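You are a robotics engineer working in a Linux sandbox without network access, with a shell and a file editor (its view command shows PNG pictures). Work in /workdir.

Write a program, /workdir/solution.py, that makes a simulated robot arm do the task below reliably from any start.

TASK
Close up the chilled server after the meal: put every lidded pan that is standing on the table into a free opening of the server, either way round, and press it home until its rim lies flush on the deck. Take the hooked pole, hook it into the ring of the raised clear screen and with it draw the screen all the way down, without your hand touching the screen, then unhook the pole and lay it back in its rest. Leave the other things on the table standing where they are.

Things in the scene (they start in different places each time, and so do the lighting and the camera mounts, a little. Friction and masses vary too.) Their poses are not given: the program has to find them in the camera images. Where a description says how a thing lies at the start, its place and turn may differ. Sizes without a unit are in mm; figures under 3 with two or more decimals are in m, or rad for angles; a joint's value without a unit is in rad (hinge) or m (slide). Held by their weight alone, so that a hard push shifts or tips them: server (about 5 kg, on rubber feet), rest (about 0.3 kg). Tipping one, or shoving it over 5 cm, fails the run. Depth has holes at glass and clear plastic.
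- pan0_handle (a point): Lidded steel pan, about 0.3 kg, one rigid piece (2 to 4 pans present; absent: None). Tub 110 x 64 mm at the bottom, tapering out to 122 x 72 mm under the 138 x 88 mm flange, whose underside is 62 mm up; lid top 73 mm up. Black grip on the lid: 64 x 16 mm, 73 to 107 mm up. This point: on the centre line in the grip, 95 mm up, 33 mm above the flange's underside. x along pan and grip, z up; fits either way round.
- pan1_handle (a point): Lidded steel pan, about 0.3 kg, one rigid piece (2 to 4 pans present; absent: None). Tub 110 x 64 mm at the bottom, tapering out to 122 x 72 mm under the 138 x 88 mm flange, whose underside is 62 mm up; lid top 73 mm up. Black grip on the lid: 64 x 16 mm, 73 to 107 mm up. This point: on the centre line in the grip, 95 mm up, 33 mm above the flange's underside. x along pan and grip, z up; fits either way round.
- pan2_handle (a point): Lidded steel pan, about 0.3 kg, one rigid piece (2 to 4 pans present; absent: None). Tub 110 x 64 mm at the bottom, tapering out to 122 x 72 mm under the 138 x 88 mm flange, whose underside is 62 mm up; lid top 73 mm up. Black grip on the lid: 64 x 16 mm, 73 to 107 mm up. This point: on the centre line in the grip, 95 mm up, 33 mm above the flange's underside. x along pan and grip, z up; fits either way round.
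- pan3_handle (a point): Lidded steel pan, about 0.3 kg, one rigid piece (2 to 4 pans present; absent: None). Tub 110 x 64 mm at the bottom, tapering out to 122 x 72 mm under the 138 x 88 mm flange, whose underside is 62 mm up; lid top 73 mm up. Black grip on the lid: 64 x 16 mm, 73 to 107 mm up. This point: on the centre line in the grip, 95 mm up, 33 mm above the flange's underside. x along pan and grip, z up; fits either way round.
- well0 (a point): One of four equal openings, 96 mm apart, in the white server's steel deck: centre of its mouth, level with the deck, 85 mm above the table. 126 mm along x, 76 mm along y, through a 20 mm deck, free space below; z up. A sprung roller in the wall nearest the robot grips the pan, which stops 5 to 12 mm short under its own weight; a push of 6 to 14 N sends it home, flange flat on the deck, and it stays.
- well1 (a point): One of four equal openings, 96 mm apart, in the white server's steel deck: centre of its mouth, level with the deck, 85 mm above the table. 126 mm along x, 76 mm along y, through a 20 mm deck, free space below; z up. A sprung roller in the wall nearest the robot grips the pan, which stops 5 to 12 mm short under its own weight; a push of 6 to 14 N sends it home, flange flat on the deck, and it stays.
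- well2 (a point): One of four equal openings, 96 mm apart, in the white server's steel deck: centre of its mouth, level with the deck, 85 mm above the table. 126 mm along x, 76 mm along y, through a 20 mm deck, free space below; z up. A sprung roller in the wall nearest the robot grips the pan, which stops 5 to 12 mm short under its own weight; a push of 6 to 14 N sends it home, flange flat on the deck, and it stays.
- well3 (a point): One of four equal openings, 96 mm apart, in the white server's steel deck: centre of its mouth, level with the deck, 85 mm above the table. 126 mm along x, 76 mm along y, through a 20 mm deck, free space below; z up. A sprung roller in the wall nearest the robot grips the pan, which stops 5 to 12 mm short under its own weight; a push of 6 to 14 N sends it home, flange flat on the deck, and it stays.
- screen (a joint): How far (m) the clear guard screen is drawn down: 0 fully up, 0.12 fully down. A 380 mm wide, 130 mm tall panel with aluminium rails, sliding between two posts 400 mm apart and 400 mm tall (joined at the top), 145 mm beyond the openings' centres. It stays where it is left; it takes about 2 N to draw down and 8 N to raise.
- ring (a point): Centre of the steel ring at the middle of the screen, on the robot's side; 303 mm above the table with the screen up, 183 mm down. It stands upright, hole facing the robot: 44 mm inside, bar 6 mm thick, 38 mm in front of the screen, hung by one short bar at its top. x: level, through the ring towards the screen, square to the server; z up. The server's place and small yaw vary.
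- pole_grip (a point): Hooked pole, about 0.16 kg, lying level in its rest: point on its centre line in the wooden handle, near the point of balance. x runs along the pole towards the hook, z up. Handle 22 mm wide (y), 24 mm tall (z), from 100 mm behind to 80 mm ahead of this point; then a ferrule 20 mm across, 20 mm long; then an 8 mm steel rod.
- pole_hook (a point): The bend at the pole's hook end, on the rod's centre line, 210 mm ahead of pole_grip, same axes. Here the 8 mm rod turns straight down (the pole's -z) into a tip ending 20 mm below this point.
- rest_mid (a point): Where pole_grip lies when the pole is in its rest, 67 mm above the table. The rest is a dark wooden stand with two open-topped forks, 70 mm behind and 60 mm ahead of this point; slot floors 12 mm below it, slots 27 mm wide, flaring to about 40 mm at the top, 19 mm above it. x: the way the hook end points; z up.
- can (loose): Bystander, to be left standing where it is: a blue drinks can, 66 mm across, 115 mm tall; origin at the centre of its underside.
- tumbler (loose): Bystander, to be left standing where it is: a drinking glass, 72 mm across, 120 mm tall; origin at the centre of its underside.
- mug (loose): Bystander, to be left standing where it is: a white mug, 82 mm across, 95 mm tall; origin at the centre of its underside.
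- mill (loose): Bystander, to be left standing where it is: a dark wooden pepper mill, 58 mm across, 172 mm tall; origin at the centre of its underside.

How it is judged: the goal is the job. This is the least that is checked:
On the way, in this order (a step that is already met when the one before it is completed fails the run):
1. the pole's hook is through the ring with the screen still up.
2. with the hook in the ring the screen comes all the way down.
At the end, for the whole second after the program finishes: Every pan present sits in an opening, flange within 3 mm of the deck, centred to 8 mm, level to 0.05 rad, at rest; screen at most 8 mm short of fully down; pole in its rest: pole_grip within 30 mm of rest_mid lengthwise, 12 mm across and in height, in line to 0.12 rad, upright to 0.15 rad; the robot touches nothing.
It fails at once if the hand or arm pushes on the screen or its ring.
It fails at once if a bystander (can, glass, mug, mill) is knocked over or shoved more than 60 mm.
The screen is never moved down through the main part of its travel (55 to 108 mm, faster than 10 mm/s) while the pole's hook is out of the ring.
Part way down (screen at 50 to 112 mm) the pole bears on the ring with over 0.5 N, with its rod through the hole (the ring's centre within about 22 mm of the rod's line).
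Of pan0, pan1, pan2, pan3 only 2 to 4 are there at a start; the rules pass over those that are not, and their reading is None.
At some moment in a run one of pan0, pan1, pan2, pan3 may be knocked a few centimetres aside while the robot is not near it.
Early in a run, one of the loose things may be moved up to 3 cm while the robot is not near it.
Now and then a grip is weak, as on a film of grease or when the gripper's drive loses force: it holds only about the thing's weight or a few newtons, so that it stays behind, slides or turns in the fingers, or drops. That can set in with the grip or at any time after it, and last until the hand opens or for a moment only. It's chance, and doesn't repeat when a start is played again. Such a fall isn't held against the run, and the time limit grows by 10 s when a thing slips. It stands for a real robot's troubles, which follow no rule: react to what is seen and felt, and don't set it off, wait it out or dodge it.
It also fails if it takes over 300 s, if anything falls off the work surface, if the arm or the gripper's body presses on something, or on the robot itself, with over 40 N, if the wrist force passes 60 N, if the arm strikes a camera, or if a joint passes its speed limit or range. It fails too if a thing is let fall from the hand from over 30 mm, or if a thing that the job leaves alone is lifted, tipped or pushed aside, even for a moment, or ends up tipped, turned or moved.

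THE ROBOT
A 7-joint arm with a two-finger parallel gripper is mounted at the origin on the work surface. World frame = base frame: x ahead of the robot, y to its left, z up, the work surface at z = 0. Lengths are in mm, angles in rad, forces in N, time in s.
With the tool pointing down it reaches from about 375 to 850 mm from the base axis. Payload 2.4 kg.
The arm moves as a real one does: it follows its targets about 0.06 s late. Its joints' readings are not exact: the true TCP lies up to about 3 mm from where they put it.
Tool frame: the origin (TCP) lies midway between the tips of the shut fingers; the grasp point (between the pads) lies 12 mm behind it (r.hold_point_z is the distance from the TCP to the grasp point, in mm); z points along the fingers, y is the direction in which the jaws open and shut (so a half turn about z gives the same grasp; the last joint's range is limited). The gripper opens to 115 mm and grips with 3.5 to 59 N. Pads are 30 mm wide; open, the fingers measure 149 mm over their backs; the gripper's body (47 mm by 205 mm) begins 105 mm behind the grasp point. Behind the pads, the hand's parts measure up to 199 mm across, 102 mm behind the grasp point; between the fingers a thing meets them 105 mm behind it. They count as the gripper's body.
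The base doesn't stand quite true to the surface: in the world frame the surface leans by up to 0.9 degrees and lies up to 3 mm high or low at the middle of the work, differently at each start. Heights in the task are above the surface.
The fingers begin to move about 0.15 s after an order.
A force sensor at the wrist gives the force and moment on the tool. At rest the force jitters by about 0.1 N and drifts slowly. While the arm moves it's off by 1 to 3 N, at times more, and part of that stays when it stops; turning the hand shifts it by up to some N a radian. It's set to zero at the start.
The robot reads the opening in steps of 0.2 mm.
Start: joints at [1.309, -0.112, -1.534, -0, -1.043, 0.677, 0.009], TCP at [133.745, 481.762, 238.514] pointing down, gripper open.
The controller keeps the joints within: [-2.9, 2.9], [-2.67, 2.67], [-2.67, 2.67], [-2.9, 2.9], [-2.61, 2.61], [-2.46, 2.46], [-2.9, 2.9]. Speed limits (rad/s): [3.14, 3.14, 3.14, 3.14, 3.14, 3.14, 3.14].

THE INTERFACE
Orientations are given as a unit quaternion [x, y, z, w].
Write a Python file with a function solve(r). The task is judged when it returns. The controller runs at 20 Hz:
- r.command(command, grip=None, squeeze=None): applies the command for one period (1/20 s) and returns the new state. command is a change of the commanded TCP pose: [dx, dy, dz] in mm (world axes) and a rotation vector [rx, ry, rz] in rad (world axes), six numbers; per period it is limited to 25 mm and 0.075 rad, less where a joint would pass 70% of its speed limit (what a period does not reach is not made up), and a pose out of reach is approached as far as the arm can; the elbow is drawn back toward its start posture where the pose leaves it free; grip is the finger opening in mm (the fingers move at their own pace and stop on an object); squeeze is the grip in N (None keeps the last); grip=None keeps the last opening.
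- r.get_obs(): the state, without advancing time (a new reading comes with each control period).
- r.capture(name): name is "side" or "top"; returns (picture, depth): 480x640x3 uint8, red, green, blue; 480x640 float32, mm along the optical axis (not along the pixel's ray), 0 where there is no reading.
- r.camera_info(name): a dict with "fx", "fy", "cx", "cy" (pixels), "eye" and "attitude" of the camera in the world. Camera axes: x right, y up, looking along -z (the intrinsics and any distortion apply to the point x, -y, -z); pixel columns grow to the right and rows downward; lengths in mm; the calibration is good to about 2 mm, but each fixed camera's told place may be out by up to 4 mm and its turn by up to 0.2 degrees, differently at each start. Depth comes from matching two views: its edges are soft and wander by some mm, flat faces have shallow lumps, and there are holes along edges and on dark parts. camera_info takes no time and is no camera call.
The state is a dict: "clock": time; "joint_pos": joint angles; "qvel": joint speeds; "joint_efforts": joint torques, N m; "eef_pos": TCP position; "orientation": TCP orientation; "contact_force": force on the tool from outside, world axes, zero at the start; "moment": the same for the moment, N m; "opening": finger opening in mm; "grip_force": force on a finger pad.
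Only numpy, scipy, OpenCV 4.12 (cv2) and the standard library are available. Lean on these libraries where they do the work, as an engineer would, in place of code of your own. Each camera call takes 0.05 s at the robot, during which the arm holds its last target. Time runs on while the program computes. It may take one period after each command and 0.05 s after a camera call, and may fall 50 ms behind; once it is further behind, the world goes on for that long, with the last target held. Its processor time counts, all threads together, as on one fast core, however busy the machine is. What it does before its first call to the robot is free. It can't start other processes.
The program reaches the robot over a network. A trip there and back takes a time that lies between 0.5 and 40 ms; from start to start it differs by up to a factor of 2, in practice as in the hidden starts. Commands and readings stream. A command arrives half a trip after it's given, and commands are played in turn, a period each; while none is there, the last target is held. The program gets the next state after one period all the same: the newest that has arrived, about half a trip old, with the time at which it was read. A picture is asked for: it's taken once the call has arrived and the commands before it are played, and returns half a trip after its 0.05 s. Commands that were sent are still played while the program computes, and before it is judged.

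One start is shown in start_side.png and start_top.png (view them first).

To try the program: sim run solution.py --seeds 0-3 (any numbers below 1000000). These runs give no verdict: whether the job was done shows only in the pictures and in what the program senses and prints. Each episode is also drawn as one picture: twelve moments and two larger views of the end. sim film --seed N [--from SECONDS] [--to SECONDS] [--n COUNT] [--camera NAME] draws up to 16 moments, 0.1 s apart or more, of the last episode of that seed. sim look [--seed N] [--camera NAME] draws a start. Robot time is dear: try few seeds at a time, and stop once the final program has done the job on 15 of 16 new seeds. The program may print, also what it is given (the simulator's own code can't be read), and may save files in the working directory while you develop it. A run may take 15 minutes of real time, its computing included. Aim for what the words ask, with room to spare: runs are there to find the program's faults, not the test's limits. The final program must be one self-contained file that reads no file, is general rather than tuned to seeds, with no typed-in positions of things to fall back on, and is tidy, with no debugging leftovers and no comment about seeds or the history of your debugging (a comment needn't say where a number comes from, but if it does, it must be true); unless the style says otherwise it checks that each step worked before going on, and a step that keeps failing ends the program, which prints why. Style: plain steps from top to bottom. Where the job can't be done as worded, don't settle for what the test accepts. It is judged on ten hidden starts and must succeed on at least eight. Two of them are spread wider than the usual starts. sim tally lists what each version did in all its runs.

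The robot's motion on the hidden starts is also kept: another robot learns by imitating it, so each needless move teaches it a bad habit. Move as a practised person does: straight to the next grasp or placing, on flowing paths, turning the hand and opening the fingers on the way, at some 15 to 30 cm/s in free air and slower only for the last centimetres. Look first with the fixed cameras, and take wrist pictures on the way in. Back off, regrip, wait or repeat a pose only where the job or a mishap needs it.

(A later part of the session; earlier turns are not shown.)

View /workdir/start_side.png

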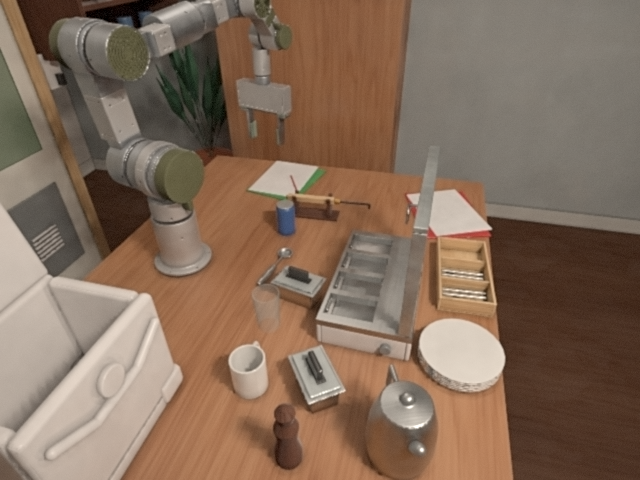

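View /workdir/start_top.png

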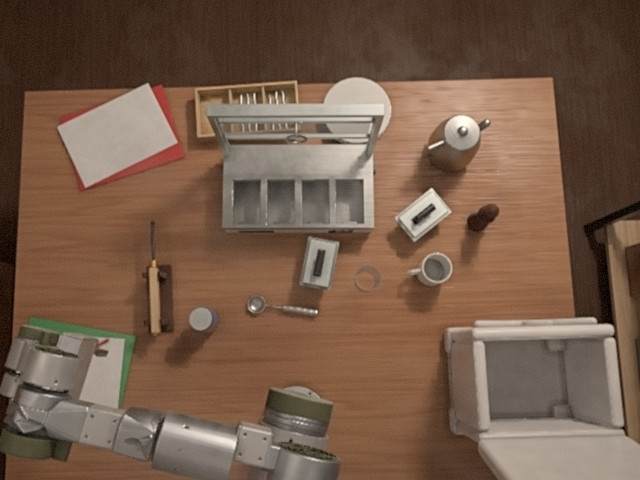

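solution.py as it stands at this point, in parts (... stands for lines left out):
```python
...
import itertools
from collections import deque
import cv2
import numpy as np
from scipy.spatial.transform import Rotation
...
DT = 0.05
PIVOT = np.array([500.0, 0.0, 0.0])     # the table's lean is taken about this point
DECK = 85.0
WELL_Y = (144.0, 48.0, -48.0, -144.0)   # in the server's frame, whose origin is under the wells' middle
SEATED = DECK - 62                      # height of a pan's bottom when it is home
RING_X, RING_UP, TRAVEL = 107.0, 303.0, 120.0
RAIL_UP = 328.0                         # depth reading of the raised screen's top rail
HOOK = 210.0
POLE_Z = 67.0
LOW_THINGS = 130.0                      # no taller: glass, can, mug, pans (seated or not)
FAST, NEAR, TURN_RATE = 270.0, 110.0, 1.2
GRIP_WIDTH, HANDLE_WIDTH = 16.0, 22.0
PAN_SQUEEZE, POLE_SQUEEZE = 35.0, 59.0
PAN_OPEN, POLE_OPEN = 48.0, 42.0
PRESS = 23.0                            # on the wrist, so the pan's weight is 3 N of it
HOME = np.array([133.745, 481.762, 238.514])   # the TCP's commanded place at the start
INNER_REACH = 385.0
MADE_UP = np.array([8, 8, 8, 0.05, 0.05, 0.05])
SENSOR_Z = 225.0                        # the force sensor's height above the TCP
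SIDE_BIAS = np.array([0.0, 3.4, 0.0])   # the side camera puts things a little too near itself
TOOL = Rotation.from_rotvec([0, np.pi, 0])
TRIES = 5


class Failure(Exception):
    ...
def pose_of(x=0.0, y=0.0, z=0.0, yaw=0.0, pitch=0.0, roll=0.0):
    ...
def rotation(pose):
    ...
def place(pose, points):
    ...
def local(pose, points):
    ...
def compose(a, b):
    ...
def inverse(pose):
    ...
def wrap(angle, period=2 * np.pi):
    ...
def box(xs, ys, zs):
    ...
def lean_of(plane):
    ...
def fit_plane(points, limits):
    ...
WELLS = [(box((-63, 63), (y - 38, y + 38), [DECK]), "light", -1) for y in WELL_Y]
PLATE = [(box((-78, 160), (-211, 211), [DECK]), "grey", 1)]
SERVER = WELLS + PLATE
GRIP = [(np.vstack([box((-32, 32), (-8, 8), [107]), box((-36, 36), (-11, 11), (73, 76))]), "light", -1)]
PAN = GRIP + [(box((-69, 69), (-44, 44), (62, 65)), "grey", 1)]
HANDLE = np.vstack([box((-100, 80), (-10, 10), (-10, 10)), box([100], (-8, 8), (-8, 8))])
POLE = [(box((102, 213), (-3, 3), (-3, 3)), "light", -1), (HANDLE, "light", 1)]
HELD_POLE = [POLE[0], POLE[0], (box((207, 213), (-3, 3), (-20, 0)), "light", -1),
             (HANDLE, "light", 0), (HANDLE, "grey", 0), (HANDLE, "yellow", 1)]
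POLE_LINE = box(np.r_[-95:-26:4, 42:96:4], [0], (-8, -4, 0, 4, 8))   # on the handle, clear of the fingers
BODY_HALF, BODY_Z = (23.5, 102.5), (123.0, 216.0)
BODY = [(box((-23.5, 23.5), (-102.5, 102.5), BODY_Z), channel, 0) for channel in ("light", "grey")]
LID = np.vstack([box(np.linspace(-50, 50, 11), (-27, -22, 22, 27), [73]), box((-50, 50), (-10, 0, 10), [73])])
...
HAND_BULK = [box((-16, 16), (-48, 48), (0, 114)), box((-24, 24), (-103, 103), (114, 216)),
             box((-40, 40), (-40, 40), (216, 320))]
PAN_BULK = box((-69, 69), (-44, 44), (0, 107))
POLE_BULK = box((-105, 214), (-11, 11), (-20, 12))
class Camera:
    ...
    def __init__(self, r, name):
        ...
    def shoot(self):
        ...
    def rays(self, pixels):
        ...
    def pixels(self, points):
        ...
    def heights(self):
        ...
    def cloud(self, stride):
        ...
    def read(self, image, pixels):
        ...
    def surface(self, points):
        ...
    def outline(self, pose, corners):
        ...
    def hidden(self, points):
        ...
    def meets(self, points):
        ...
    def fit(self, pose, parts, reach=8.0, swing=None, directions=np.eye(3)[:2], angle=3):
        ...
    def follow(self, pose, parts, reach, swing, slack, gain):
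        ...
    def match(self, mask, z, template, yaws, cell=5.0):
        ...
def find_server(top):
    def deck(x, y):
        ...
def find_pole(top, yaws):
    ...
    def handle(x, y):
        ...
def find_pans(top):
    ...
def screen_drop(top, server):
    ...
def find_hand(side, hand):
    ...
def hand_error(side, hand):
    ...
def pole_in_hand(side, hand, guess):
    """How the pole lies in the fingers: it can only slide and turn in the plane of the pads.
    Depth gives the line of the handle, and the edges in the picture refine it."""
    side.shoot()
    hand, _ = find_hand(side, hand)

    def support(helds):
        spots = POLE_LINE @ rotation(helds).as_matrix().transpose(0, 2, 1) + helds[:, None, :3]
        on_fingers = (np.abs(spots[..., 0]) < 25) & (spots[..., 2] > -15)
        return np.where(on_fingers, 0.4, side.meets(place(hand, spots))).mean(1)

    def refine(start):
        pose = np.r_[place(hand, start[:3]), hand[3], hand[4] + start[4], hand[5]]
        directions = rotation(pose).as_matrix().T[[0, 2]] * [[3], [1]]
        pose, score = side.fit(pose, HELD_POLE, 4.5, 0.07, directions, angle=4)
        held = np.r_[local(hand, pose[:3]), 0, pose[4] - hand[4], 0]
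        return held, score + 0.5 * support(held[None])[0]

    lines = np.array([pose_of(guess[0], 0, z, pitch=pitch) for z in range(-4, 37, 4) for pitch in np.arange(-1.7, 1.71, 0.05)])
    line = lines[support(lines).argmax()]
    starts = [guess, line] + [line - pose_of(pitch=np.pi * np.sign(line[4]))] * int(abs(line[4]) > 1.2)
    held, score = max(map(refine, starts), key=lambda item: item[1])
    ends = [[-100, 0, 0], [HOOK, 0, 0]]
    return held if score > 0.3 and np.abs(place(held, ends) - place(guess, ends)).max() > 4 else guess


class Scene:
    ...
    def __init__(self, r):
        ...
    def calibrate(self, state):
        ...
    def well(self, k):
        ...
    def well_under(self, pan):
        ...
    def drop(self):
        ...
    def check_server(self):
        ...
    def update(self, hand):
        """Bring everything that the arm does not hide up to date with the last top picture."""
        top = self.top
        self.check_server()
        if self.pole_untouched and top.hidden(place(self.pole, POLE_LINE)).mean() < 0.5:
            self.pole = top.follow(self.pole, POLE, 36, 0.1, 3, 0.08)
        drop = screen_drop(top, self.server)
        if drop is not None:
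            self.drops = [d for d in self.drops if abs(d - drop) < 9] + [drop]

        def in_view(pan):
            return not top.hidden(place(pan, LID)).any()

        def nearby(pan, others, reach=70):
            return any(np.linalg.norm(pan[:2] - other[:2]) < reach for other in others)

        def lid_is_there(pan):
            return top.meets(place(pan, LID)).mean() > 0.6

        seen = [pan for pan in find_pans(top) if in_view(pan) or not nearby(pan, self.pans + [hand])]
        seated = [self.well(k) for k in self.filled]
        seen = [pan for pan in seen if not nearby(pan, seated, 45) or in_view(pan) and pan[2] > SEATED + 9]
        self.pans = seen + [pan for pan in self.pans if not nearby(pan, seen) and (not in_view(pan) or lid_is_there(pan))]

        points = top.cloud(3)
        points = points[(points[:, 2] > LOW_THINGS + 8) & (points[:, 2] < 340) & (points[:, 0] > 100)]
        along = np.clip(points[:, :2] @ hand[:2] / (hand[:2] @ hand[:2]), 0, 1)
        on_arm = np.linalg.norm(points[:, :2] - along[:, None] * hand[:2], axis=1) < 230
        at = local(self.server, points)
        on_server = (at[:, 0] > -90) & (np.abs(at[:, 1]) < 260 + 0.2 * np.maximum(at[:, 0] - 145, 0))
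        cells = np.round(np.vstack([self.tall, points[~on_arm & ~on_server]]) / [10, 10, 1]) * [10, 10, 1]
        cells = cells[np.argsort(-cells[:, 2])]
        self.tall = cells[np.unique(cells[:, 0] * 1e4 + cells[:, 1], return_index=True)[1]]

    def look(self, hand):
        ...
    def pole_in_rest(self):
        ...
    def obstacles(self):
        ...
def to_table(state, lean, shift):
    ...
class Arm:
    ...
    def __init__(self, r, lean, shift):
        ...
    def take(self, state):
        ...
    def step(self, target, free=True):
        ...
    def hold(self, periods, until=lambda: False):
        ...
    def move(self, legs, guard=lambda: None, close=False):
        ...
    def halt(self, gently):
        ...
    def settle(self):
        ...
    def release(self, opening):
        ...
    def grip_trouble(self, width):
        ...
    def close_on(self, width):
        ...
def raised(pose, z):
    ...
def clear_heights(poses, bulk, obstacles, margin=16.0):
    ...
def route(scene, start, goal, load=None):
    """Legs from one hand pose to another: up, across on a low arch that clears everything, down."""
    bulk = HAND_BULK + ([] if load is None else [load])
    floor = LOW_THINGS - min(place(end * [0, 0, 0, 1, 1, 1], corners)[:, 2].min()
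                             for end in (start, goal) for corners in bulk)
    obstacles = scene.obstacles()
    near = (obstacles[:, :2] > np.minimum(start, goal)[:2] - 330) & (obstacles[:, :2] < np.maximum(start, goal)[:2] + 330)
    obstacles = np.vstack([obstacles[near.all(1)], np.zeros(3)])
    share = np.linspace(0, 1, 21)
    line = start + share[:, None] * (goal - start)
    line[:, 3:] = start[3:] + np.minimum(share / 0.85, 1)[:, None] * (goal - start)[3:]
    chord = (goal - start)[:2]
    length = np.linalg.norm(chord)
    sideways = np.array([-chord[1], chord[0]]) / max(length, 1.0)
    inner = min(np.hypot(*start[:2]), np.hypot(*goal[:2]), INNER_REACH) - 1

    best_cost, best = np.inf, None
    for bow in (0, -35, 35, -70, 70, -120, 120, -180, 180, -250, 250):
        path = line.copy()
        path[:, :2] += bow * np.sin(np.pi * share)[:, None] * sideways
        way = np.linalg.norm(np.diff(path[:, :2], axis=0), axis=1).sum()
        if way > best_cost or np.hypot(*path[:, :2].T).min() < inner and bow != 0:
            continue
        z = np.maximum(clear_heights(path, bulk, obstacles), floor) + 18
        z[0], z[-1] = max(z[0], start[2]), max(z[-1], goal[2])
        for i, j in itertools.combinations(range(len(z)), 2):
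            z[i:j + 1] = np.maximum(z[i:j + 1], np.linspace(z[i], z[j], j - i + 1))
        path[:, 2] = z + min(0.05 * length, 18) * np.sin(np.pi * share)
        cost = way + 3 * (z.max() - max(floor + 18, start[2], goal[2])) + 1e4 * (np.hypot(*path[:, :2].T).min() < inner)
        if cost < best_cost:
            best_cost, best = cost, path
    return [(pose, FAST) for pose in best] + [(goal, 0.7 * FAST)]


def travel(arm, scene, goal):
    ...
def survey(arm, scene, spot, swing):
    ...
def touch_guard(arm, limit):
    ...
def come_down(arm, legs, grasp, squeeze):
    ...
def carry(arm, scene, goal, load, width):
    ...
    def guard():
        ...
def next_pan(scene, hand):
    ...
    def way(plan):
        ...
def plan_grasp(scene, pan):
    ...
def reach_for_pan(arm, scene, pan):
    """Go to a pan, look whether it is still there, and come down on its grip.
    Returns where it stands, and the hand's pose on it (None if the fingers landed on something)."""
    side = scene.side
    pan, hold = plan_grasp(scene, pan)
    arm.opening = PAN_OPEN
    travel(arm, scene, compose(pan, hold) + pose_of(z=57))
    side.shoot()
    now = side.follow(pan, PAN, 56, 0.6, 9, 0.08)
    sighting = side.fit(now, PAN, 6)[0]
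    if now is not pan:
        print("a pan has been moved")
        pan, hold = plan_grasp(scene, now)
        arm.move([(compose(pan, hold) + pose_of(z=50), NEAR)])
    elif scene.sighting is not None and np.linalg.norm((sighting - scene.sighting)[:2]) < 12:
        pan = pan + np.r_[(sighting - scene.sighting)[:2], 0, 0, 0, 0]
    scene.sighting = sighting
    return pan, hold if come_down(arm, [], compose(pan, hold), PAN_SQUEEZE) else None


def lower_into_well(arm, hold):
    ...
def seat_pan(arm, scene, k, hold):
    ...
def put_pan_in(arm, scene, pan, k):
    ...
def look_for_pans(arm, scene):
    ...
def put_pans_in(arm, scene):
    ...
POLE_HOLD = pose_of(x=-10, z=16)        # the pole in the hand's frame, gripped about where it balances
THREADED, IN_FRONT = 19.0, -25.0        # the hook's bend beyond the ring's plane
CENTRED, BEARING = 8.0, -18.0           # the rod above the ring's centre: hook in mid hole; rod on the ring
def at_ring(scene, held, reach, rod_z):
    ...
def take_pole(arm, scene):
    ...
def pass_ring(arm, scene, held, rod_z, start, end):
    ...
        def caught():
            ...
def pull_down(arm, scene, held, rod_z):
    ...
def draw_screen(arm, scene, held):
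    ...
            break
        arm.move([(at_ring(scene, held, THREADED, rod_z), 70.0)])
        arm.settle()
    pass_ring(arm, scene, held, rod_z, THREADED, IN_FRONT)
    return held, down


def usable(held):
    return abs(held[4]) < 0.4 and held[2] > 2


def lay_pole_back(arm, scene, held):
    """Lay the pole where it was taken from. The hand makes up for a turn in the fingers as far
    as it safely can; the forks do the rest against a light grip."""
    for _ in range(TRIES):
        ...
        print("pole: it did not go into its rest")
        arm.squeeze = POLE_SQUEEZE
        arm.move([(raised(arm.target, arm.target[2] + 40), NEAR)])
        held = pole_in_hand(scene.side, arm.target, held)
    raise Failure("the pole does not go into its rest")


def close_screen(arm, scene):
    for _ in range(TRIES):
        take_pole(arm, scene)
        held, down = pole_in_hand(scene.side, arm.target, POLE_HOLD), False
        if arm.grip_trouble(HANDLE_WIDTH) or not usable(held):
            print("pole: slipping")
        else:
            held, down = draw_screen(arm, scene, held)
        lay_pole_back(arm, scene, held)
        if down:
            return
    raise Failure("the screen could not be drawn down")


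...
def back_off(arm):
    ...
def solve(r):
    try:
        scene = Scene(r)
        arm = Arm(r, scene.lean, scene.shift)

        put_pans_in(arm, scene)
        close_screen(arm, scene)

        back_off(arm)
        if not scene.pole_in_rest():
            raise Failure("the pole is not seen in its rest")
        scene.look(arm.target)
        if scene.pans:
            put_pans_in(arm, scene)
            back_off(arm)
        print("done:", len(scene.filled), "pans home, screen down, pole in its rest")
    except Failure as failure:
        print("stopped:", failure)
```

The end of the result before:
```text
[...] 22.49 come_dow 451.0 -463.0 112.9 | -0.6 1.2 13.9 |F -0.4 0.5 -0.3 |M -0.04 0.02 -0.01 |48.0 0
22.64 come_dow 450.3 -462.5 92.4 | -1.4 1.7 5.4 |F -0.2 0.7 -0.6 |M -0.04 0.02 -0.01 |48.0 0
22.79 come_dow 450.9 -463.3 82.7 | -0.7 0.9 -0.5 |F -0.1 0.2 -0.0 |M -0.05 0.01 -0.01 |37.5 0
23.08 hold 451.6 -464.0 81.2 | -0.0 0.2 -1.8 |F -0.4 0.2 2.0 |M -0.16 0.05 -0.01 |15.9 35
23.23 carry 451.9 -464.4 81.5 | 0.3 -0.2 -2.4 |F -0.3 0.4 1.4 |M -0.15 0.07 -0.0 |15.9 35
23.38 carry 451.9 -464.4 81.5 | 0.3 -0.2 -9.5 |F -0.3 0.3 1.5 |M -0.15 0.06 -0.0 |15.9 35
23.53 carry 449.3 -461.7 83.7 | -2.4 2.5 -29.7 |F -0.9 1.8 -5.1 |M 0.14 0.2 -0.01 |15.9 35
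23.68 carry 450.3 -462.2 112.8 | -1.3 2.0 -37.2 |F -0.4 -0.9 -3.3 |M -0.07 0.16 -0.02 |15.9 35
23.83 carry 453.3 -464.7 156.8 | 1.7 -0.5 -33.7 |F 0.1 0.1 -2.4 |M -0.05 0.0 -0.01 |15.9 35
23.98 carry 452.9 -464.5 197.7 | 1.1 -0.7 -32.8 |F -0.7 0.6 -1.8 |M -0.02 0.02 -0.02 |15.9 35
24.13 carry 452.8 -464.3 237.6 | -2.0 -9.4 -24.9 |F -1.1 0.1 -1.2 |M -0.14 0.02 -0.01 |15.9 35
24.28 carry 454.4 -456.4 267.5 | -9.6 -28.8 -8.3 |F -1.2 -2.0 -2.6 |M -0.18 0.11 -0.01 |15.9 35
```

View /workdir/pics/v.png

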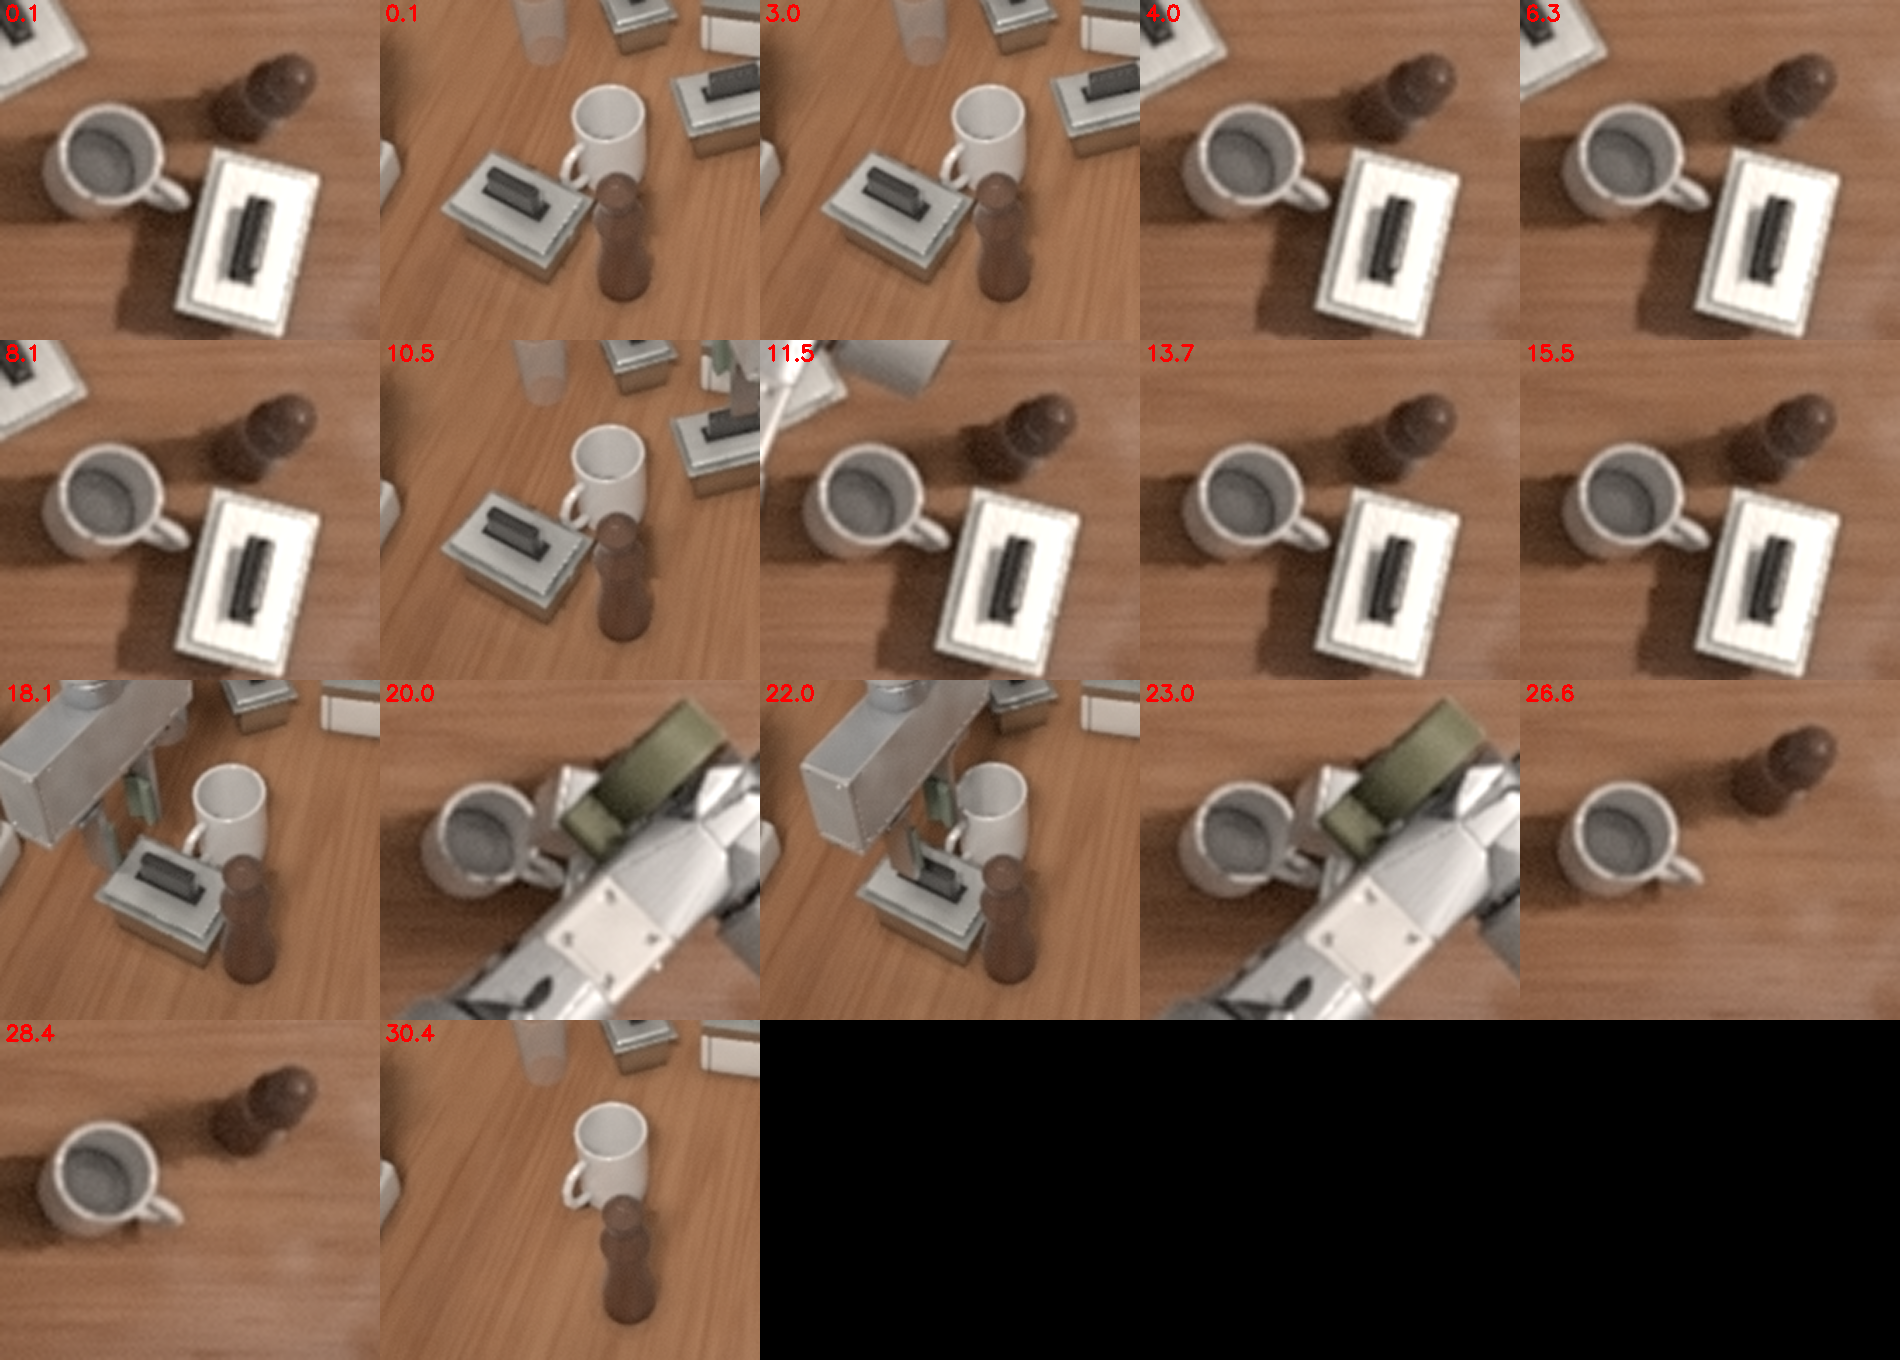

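```bash
cd /workdir; python3 - <<'E'
s=open('solution.py').read()
def rep(a,b):
    global s
    assert s.count(a)==1,a
    s=s.replace(a,b)
rep('''    sighting = side.fit(now, PAN, 6)[0]
''','''    sighting, legs = side.fit(now, PAN, 6)[0], []
''')
rep('''        arm.move([(compose(pan, hold) + pose_of(z=50), NEAR)])
    elif scene.sighting is not None and np.linalg.norm((sighting - scene.sighting)[:2]) < 12:
''','''        legs = [(compose(pan, hold) + pose_of(z=height), NEAR) for height in (57, 40)]
    elif scene.sighting is not None and np.linalg.norm((sighting - scene.sighting)[:2]) < 12:
        # A second go at the same pan: the first may have dragged it a little.
''')
rep("come_down(arm, [], compose","come_down(arm, legs, compose")
rep('''    lines = np.array([pose_of(guess[0], 0, z, pitch=pitch) for z in range(-4, 37, 4) for pitch in np.arange(-1.7, 1.71, 0.05)])
''','''    lines = np.array([pose_of(guess[0], 0, z, pitch=pitch)
                      for z in range(-4, 37, 4) for pitch in np.arange(-1.7, 1.71, 0.05)])
''')
rep('''    starts = [guess, line] + [line - pose_of(pitch=np.pi * np.sign(line[4]))] * int(abs(line[4]) > 1.2)
''','''    starts = [guess, line]
    if abs(line[4]) > 1.2:
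        starts.append(line - pose_of(pitch=np.pi * np.sign(line[4])))
''')
rep('''    near = (obstacles[:, :2] > np.minimum(start, goal)[:2] - 330) & (obstacles[:, :2] < np.maximum(start, goal)[:2] + 330)
''','''    near = np.abs(obstacles[:, :2] - (start + goal)[:2] / 2) < np.abs(goal - start)[:2] / 2 + 330
''')
rep('''        if way > best_cost or np.hypot(*path[:, :2].T).min() < inner and bow != 0:
            continue
''','''        if np.hypot(*path[:, :2].T).min() < inner:
            way += 1e4
        if way > best_cost:
            continue
''')
rep(" + 1e4 * (np.hypot(*path[:, :2].T).min() < inner)","")
rep('''        self.pans = seen + [pan for pan in self.pans if not nearby(pan, seen) and (not in_view(pan) or lid_is_there(pan))]
''','''        unseen = [pan for pan in self.pans if not nearby(pan, seen)]
        self.pans = seen + [pan for pan in unseen if not in_view(pan) or lid_is_there(pan)]
''')
# split Scene.update into its three parts
rep('''            self.drops = [d for d in self.drops if abs(d - drop) < 9] + [drop]

''','''            self.drops = [d for d in self.drops if abs(d - drop) < 9] + [drop]
        self.update_pans(hand)
        self.update_tall_things(hand)

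    def update_pans(self, hand):
        """List the pans that are not yet home; one that is hidden keeps its last pose."""
        top = self.top

''')
rep('''
        points = top.cloud(3)
        points = points[(points[:, 2] > LOW''','''
    def update_tall_things(self, hand):
        """Add to the map of tall things (10 mm cells), leaving out the arm and the server."""
        points = self.top.cloud(3)
        points = points[(points[:, 2] > LOW''')
rep("MADE_UP = np.array([8, 8, 8, 0.05, 0.05, 0.05])","MADE_UP = np.array([8, 8, 8, 0.05, 0.05, 0.05])   # the largest tracking offset that is acted on")
rep("FAST, NEAR, TURN_RATE = 270.0, 110.0, 1.2","FAST, NEAR, TURN_RATE = 270.0, 110.0, 1.2   # mm/s, mm/s, rad/s")
rep("def usable(held):\n",'def usable(held):\n    """Whether the pole still lies well enough in the fingers to work with."""\n')
rep("def close_screen(arm, scene):\n",'def close_screen(arm, scene):\n    """Draw the screen with the pole. A pole that slips is laid back and taken afresh."""\n')
rep('''        scene = Scene(r)
        arm = Arm(r, scene.lean, scene.shift)

        put_pans_in(arm, scene)
        close_screen(arm, scene)

        back_off(arm)
''','''        # 1. Find everything with the fixed cameras.
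        scene = Scene(r)
        arm = Arm(r, scene.lean, scene.shift)

        # 2. Put each pan into an opening and press it home.
        put_pans_in(arm, scene)

        # 3. Take the pole, draw the screen with it and lay it back.
        close_screen(arm, scene)

        # 4. Stand clear and check the result.
        back_off(arm)
''')
open('solution.py','w').write(s)
E
awk 'length>125' solution.py; wc -l solution.py; sed -n 1,125p solution.py; sim run solution.py --seeds 100-107 | sed 's/(forces smoothed.*limit)//'
```

```text
1047 solution.py
"""Close up the chilled server: seat the pans, draw the screen with the pole, put the pole back.

All planning is done in the table frame (z = height above the table, mm). A pose is
[x, y, z, yaw, pitch, roll]; the hand's frame has its origin at the TCP, z up the fingers,
y along the jaws' travel and x along the thing it holds.
"""
import itertools
from collections import deque

import cv2
import numpy as np
from scipy.spatial.transform import Rotation

cv2.setNumThreads(1)

DT = 0.05
PIVOT = np.array([500.0, 0.0, 0.0])     # the table's lean is taken about this point
DECK = 85.0
WELL_Y = (144.0, 48.0, -48.0, -144.0)   # in the server's frame, whose origin is under the wells' middle
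SEATED = DECK - 62                      # height of a pan's bottom when it is home
RING_X, RING_UP, TRAVEL = 107.0, 303.0, 120.0
RAIL_UP = 328.0                         # depth reading of the raised screen's top rail
HOOK = 210.0
POLE_Z = 67.0
LOW_THINGS = 130.0                      # no taller: glass, can, mug, pans (seated or not)
FAST, NEAR, TURN_RATE = 270.0, 110.0, 1.2   # mm/s, mm/s, rad/s
GRIP_WIDTH, HANDLE_WIDTH = 16.0, 22.0
PAN_SQUEEZE, POLE_SQUEEZE = 35.0, 59.0
PAN_OPEN, POLE_OPEN = 48.0, 42.0
PRESS = 23.0                            # on the wrist, so the pan's weight is 3 N of it
HOME = np.array([133.745, 481.762, 238.514])   # the TCP's commanded place at the start
INNER_REACH = 385.0
MADE_UP = np.array([8, 8, 8, 0.05, 0.05, 0.05])   # the largest tracking offset that is acted on
SENSOR_Z = 225.0                        # the force sensor's height above the TCP
SIDE_BIAS = np.array([0.0, 3.4, 0.0])   # the side camera puts things a little too near itself
TOOL = Rotation.from_rotvec([0, np.pi, 0])
TRIES = 5


class Failure(Exception):
    pass


# ---------------------------------------------------------------- geometry

def pose_of(x=0.0, y=0.0, z=0.0, yaw=0.0, pitch=0.0, roll=0.0):
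    return np.array([x, y, z, yaw, pitch, roll], float)


def rotation(pose):
    return Rotation.from_euler("ZYX", pose[..., 3:])


def place(pose, points):
    return np.asarray(points, float) @ rotation(pose).as_matrix().T + pose[:3]


def local(pose, points):
    return (np.asarray(points, float) - pose[:3]) @ rotation(pose).as_matrix()


def compose(a, b):
    return np.r_[place(a, b[:3]), (rotation(a) * rotation(b)).as_euler("ZYX")]


def inverse(pose):
    return np.r_[local(pose, np.zeros(3)), rotation(pose).inv().as_euler("ZYX")]


def wrap(angle, period=2 * np.pi):
    return (angle + period / 2) % period - period / 2


def box(xs, ys, zs):
    return np.stack(np.meshgrid(xs, ys, zs, indexing="ij"), -1).reshape(-1, 3).astype(float)


def lean_of(plane):
    """Rotation that takes the level onto the plane z = a x + b y + c."""
    return Rotation.from_rotvec([plane[1], -plane[0], 0])


def fit_plane(points, limits):
    """Least-squares plane z = a x + b y + c, dropping outliers beyond each limit in turn."""
    rows = np.c_[points[:, :2], np.ones(len(points))]
    keep = np.ones(len(points), bool)
    for limit in limits:
        plane = np.linalg.lstsq(rows[keep], points[keep, 2], rcond=None)[0]
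        keep = np.abs(rows @ plane - points[:, 2]) < limit
    return plane, keep


# Outlines: (corners of a convex part, image channel, sign of its step from outside to inside).
WELLS = [(box((-63, 63), (y - 38, y + 38), [DECK]), "light", -1) for y in WELL_Y]
PLATE = [(box((-78, 160), (-211, 211), [DECK]), "grey", 1)]
SERVER = WELLS + PLATE
GRIP = [(np.vstack([box((-32, 32), (-8, 8), [107]), box((-36, 36), (-11, 11), (73, 76))]), "light", -1)]
PAN = GRIP + [(box((-69, 69), (-44, 44), (62, 65)), "grey", 1)]
HANDLE = np.vstack([box((-100, 80), (-10, 10), (-10, 10)), box([100], (-8, 8), (-8, 8))])
POLE = [(box((102, 213), (-3, 3), (-3, 3)), "light", -1), (HANDLE, "light", 1)]
HELD_POLE = [POLE[0], POLE[0], (box((207, 213), (-3, 3), (-20, 0)), "light", -1),
             (HANDLE, "light", 0), (HANDLE, "grey", 0), (HANDLE, "yellow", 1)]
POLE_LINE = box(np.r_[-95:-26:4, 42:96:4], [0], (-8, -4, 0, 4, 8))   # on the handle, clear of the fingers
BODY_HALF, BODY_Z = (23.5, 102.5), (123.0, 216.0)
BODY = [(box((-23.5, 23.5), (-102.5, 102.5), BODY_Z), channel, 0) for channel in ("light", "grey")]
LID = np.vstack([box(np.linspace(-50, 50, 11), (-27, -22, 22, 27), [73]), box((-50, 50), (-10, 0, 10), [73])])

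# Bulk, as boxes: the hand's parts in its own frame, and the two kinds of load in theirs.
HAND_BULK = [box((-16, 16), (-48, 48), (0, 114)), box((-24, 24), (-103, 103), (114, 216)),
             box((-40, 40), (-40, 40), (216, 320))]
PAN_BULK = box((-69, 69), (-44, 44), (0, 107))
POLE_BULK = box((-105, 214), (-11, 11), (-20, 12))


# ---------------------------------------------------------------- seeing

class Camera:
    """A fixed camera, levelled against the table that it sees."""

    def __init__(self, r, name):
        self.r, self.name = r, name
        info = r.camera_info(name)
        self.focal = np.array([info["fx"], info["fy"]])
        self.centre = np.array([info["cx"], info["cy"]])
        self.eye = np.array(info["eye"], float)
seed 100: ran (46.08 s, 0.32 s of it while the program computed)
  peaks : {'wrist_N': 23.41, 'joint_speed': 0.27}
  printed:
    the grip is weak: gripping again
    done: 4 pans home, screen down, pole in its rest
seed 101: ran (40.13 s, 0.32 s of it while the program computed)
  peaks : {'wrist_N': 30.49, 'joint_speed': 0.52}
  printed:
    done: 3 pans home, screen down, pole in its rest
seed 102: ran (35.39 s, 0.23 s of it while the program computed)
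  peaks : {'wrist_N': 29.22, 'joint_speed': 0.44}
  printed:
    the grip is weak: gripping again
    done: 2 pans home, screen down, pole in its rest
seed 103: ran (39.45 s, 0.28 s of it while the program computed)
  peaks : {'wrist_N': 26.82, 'joint_speed': 0.29}
  printed:
    a pan has been moved
    done: 3 pans home, screen down, pole in its rest
seed 104: ran (33.76 s, 0.23 s of it while the program computed)
  peaks : {'wrist_N': 23.35, 'joint_speed': 0.46}
  printed:
    done: 2 pans home, screen down, pole in its rest
seed 105: ran (39.85 s, 0.31 s of it while the program computed)
  peaks : {'wrist_N': 29.05, 'joint_speed': 0.52}
  printed:
    done: 3 pans home, screen down, pole in its rest
seed 106: ran (41.1 s, 0.22 s of it while the program computed)
  peaks : {'wrist_N': 26.0, 'joint_speed': 0.49}
  printed:
    done: 3 pans home, screen down, pole in its rest
seed 107: ran (39.06 s, 0.25 s of it while the program computed)
  peaks : {'wrist_N': 21.99, 'joint_speed': 0.49}
  printed:
    the grip is weak: gripping again
    pole: the pull broke off
    pole: the pull broke off
    done: 2 pans home, screen down, pole in its rest
seed 100 drawn, picture: /workdir/pics/film_84_100.png
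seed 101 drawn, picture: /workdir/pics/film_84_101.png
seed 102 drawn, picture: /workdir/pics/film_84_102.png
seed 103 drawn, picture: /workdir/pics/film_84_103.png
seed 104 drawn, picture: /workdir/pics/film_84_104.png
seed 105 drawn, picture: /workdir/pics/film_84_105.png
seed 106 drawn, picture: /workdir/pics/film_84_106.png
seed 107 drawn, picture: /workdir/pics/film_84_107.png
8 run
```

View /workdir/pics/film_84_107.png

```bash
cd /workdir && grep -n "def " solution.py && sed -n 850,1047p solution.py
```

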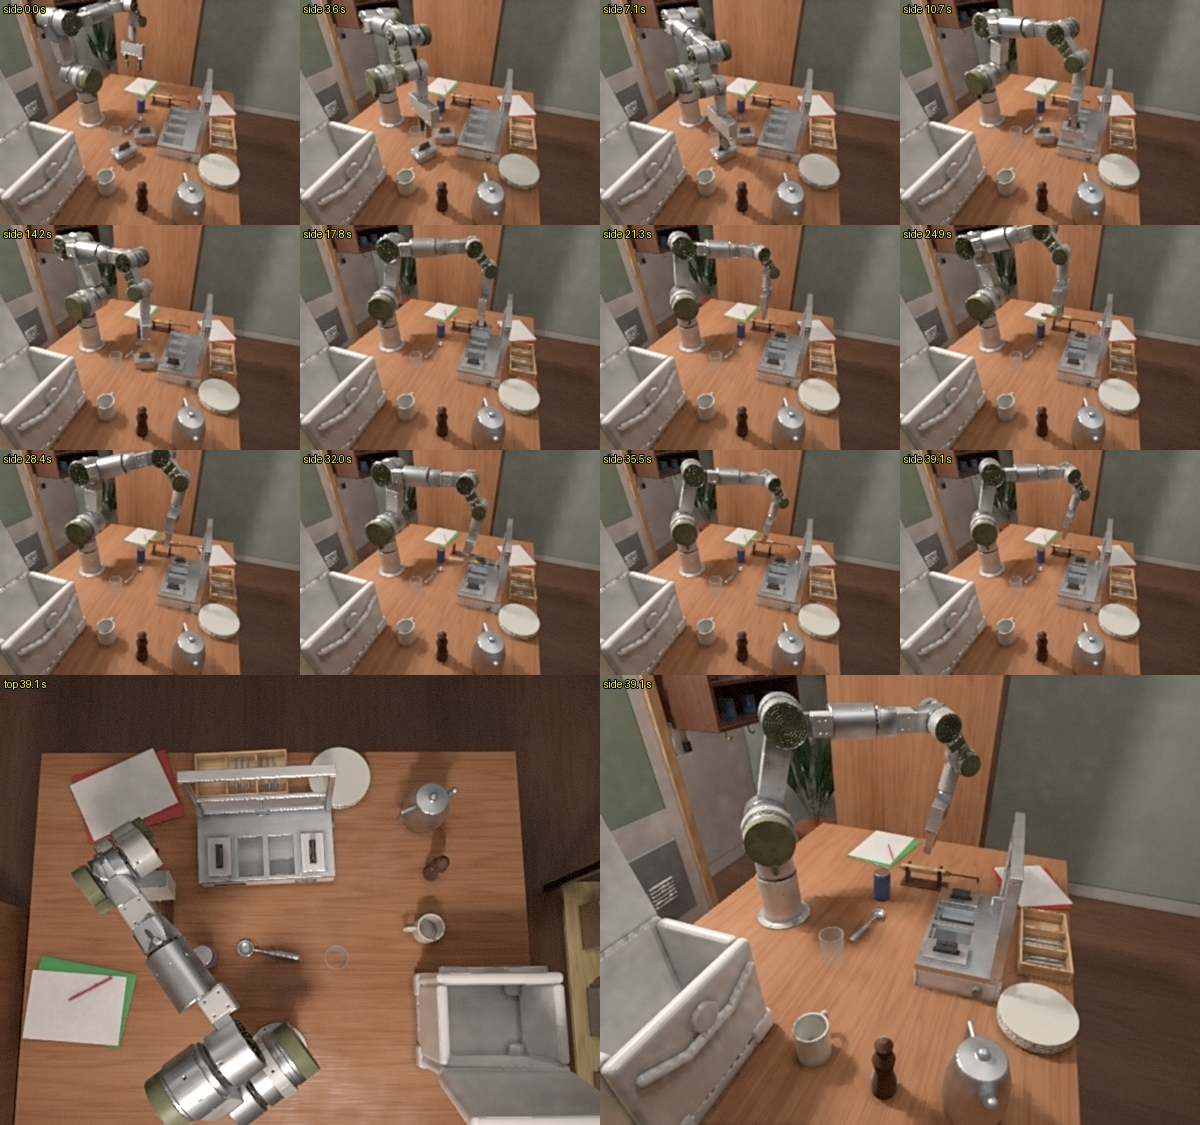

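```text
46:def pose_of(x=0.0, y=0.0, z=0.0, yaw=0.0, pitch=0.0, roll=0.0):
50:def rotation(pose):
54:def place(pose, points):
58:def local(pose, points):
62:def compose(a, b):
66:def inverse(pose):
70:def wrap(angle, period=2 * np.pi):
74:def box(xs, ys, zs):
78:def lean_of(plane):
83:def fit_plane(points, limits):
120:    def __init__(self, r, name):
136:    def shoot(self):
143:    def rays(self, pixels):
146:    def pixels(self, points):
150:    def heights(self):
153:    def cloud(self, stride):
157:    def read(self, image, pixels):
162:    def surface(self, points):
168:    def outline(self, pose, corners):
183:    def hidden(self, points):
186:    def meets(self, points):
190:    def fit(self, pose, parts, reach=8.0, swing=None, directions=np.eye(3)[:2], angle=3):
220:    def follow(self, pose, parts, reach, swing, slack, gain):
227:    def match(self, mask, z, template, yaws, cell=5.0):
244:def find_server(top):
245:    def deck(x, y):
256:def find_pole(top, yaws):
258:    def handle(x, y):
272:def find_pans(top):
309:def screen_drop(top, server):
320:def find_hand(side, hand):
329:def hand_error(side, hand):
345:def pole_in_hand(side, hand, guess):
351:    def support(helds):
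356:    def refine(start):
377:    def __init__(self, r):
393:    def calibrate(self, state):
406:    def well(self, k):
410:    def well_under(self, pan):
418:    def drop(self):
421:    def check_server(self):
427:    def update(self, hand):
439:    def update_pans(self, hand):
443:        def in_view(pan):
446:        def nearby(pan, others, reach=70):
449:        def lid_is_there(pan):
458:    def update_tall_things(self, hand):
470:    def look(self, hand):
474:    def pole_in_rest(self):
480:    def obstacles(self):
489:def to_table(state, lean, shift):
498:    def __init__(self, r, lean, shift):
509:    def take(self, state):
516:    def step(self, target, free=True):
529:    def hold(self, periods, until=lambda: False):
535:    def move(self, legs, guard=lambda: None, close=False):
557:    def halt(self, gently):
567:    def settle(self):
571:    def release(self, opening):
576:    def grip_trouble(self, width):
582:    def close_on(self, width):
591:def raised(pose, z):
595:def clear_heights(poses, bulk, obstacles, margin=16.0):
611:def route(scene, start, goal, load=None):
647:def travel(arm, scene, goal):
655:def survey(arm, scene, spot, swing):
664:def touch_guard(arm, limit):
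670:def come_down(arm, legs, grasp, squeeze):
678:def carry(arm, scene, goal, load, width):
683:    def guard():
709:def next_pan(scene, hand):
725:    def way(plan):
734:def plan_grasp(scene, pan):
748:def reach_for_pan(arm, scene, pan):
769:def lower_into_well(arm, hold):
796:def seat_pan(arm, scene, k, hold):
818:def put_pan_in(arm, scene, pan, k):
851:def look_for_pans(arm, scene):
861:def put_pans_in(arm, scene):
878:def at_ring(scene, held, reach, rod_z):
883:def take_pole(arm, scene):
907:def pass_ring(arm, scene, held, rod_z, start, end):
914:        def caught():
928:def pull_down(arm, scene, held, rod_z):
950:def draw_screen(arm, scene, held):
974:def usable(held):
979:def lay_pole_back(arm, scene, held):
1004:def close_screen(arm, scene):
1021:def back_off(arm):
1025:def solve(r):

def look_for_pans(arm, scene):
    """Look from one side of where the hand is, and if a pan is still missing, from the other."""
    spot = arm.target
    for swing in (1, -1):
        survey(arm, scene, spot, swing)
        if len(scene.pans) + len(scene.filled) >= scene.pan_count:
            return
    raise Failure("a pan has fallen over or is out of view")


def put_pans_in(arm, scene):
    mishaps = 0
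    while scene.pans or len(scene.filled) < scene.pan_count:
        if not scene.pans:
            look_for_pans(arm, scene)
        mishaps = 0 if put_pan_in(arm, scene, *next_pan(scene, arm.target)) else mishaps + 1
        if mishaps == TRIES:
            raise Failure("a pan could not be put home")


# ---------------------------------------------------------------- the screen

POLE_HOLD = pose_of(x=-10, z=16)        # the pole in the hand's frame, gripped about where it balances
THREADED, IN_FRONT = 19.0, -25.0        # the hook's bend beyond the ring's plane
CENTRED, BEARING = 8.0, -18.0           # the rod above the ring's centre: hook in mid hole; rod on the ring


def at_ring(scene, held, reach, rod_z):
    """The hand's pose with the pole level and square to the server, pointing at the ring."""
    return compose(compose(scene.server, pose_of(RING_X + reach - HOOK, 0, rod_z)), inverse(held))


def take_pole(arm, scene):
    """Take the pole from its rest and bring the hook in front of the ring."""
    for _ in range(TRIES):
        grasp = compose(scene.pole, inverse(POLE_HOLD))
        arm.opening = POLE_OPEN
        over_rest = np.linalg.norm((arm.target - grasp)[:2]) < 15
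        legs = [] if over_rest else route(scene, arm.target, raised(grasp, LOW_THINGS))
        trouble = "missed"
        if come_down(arm, legs, grasp, POLE_SQUEEZE):
            scene.pole_untouched = False
            goal = at_ring(scene, POLE_HOLD, IN_FRONT, RING_UP - scene.drop() + CENTRED)
            trouble = carry(arm, scene, goal, place(POLE_HOLD, POLE_BULK), HANDLE_WIDTH)
            if not trouble:
                return
        print("pole:", trouble)
        arm.release(POLE_OPEN)
        if trouble != "stayed behind" or not scene.pole_in_rest():
            survey(arm, scene, grasp, 1)
            scene.pole = find_pole(scene.top, scene.pole[3] + np.arange(-0.3, 0.31, 0.075))
            if scene.pole is None:
                raise Failure("the pole has fallen")
    raise Failure("the pole could not be taken from its rest")


def pass_ring(arm, scene, held, rod_z, start, end):
    """Move the hook through the ring's hole, in or out; if it catches, try higher and lower.
    Returns the rod's height at which it went through."""
    way = np.sign(end - start)
    for offset in (0, 7, -7, 13, -13):
        rest_force = arm.force

        def caught():
            push = rotation(scene.server).inv().apply(arm.force - rest_force)[0]
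            return "caught" if -way * push > 3.5 else None

        legs = [(at_ring(scene, held, reach, rod_z + offset), speed)
                for reach, speed in ((start, 70.0), (8 * way, 40.0), (end, 80.0))]
        if not arm.move(legs, caught):
            return rod_z + offset
        print("the hook caught on the ring")
        arm.move([(at_ring(scene, held, start, rod_z + offset), 60.0)])
        arm.settle()
    raise Failure("the hook does not pass through the ring")


def pull_down(arm, scene, held, rod_z):
    """From mid hole, bear on the ring until the screen's end stop is felt. Returns the rod's height
    there, or None if the pull broke off. The load is read from the wrist's moment."""
    first = rod_z - CENTRED + BEARING
    last = RING_UP - TRAVEL + BEARING
    rest_moment, loads, slack, speed = arm.moment, [], 0, 0.0
    while True:
        rod_z = place(compose(arm.pose, held), [HOOK - THREADED, 0, 0])[2]
        load = -rotation(scene.server).inv().apply(arm.moment - rest_moment)[1] * 1000 / (HOOK - THREADED + held[0])
        sliding = np.median(loads) if len(loads) > 3 else 2.5
        if rod_z < last + 12 and load > sliding + 1.2:
            return rod_z
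        slack = slack + 1 if rod_z < first - 12 and load < 0.6 else 0
        if arm.grip_trouble(HANDLE_WIDTH) or slack == 3 or load > 8 or compose(arm.target, held)[2] < last - 14:
            return None
        if load > 0.6:
            loads.append(load)
        wanted = 25 if rod_z < last + 18 else 85 if loads else 55
        speed += np.clip(wanted - speed, -20, 20)
        arm.step(arm.target - pose_of(z=speed * DT), free=False)


def draw_screen(arm, scene, held):
    """Hook the ring, draw the screen and unhook. Returns how the pole then lies in the hand,
    and whether the screen is down."""
    rod_z = pass_ring(arm, scene, held, RING_UP - scene.drop() + CENTRED, IN_FRONT, THREADED)
    for pulls_left in (1, 0):
        stop = pull_down(arm, scene, held, rod_z)
        arm.halt(gently=False)
        scene.look(arm.target)
        down = scene.drop() > TRAVEL - (3 if stop is None else 10)
        if down and stop is not None:
            rod_z = stop - BEARING + CENTRED
            break
        print("pole: the pull broke off")
        if arm.grip_trouble(HANDLE_WIDTH) == "lost":
            raise Failure("the pole has fallen")
        held, rod_z = pole_in_hand(scene.side, arm.pose, held), RING_UP - scene.drop() + CENTRED
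        if down or arm.grip_trouble(HANDLE_WIDTH) or not pulls_left or not usable(held):
            break
        arm.move([(at_ring(scene, held, THREADED, rod_z), 70.0)])
        arm.settle()
    pass_ring(arm, scene, held, rod_z, THREADED, IN_FRONT)
    return held, down


def usable(held):
    """Whether the pole still lies well enough in the fingers to work with."""
    return abs(held[4]) < 0.4 and held[2] > 2


def lay_pole_back(arm, scene, held):
    """Lay the pole where it was taken from. The hand makes up for a turn in the fingers as far
    as it safely can; the forks do the rest against a light grip."""
    for _ in range(TRIES):
        pitch = np.clip(held[4], -0.5, 0.5)
        goal = compose(scene.pole, inverse(np.r_[held[:4], pitch, 0]))
        legs = route(scene, arm.target, raised(goal, goal[2] + 45), place(held, POLE_BULK))
        if pitch != held[4]:
            arm.move(legs[:-1])
            arm.squeeze, legs = 10.0, []
        touched = touch_guard(arm, 7)
        arm.move(legs + [(raised(goal, goal[2] + 12), 100.0), (raised(goal, goal[2] - 1), 50.0)],
                 lambda: "lost" if arm.grip_trouble(HANDLE_WIDTH) == "lost" else touched())
        if np.linalg.norm((arm.pose - goal)[:3]) < 14:
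            arm.release(POLE_OPEN)
            return
        if arm.grip_trouble(HANDLE_WIDTH) == "lost":
            raise Failure("the pole has fallen")
        print("pole: it did not go into its rest")
        arm.squeeze = POLE_SQUEEZE
        arm.move([(raised(arm.target, arm.target[2] + 40), NEAR)])
        held = pole_in_hand(scene.side, arm.target, held)
    raise Failure("the pole does not go into its rest")


def close_screen(arm, scene):
    """Draw the screen with the pole. A pole that slips is laid back and taken afresh."""
    for _ in range(TRIES):
        take_pole(arm, scene)
        held, down = pole_in_hand(scene.side, arm.target, POLE_HOLD), False
        if arm.grip_trouble(HANDLE_WIDTH) or not usable(held):
            print("pole: slipping")
        else:
            held, down = draw_screen(arm, scene, held)
        lay_pole_back(arm, scene, held)
        if down:
            return
    raise Failure("the screen could not be drawn down")


# ---------------------------------------------------------------- the job

def back_off(arm):
    arm.move([(raised(arm.target, LOW_THINGS + 30), 0.7 * FAST)])


def solve(r):
    try:
        # 1. Find everything with the fixed cameras.
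        scene = Scene(r)
        arm = Arm(r, scene.lean, scene.shift)

        # 2. Put each pan into an opening and press it home.
        put_pans_in(arm, scene)

        # 3. Take the pole, draw the screen with it and lay it back.
        close_screen(arm, scene)

        # 4. Stand clear and check the result.
        back_off(arm)
        if not scene.pole_in_rest():
            raise Failure("the pole is not seen in its rest")
        scene.look(arm.target)
        if scene.pans:
            put_pans_in(arm, scene)
            back_off(arm)
        print("done:", len(scene.filled), "pans home, screen down, pole in its rest")
    except Failure as failure:
        print("stopped:", failure)
```

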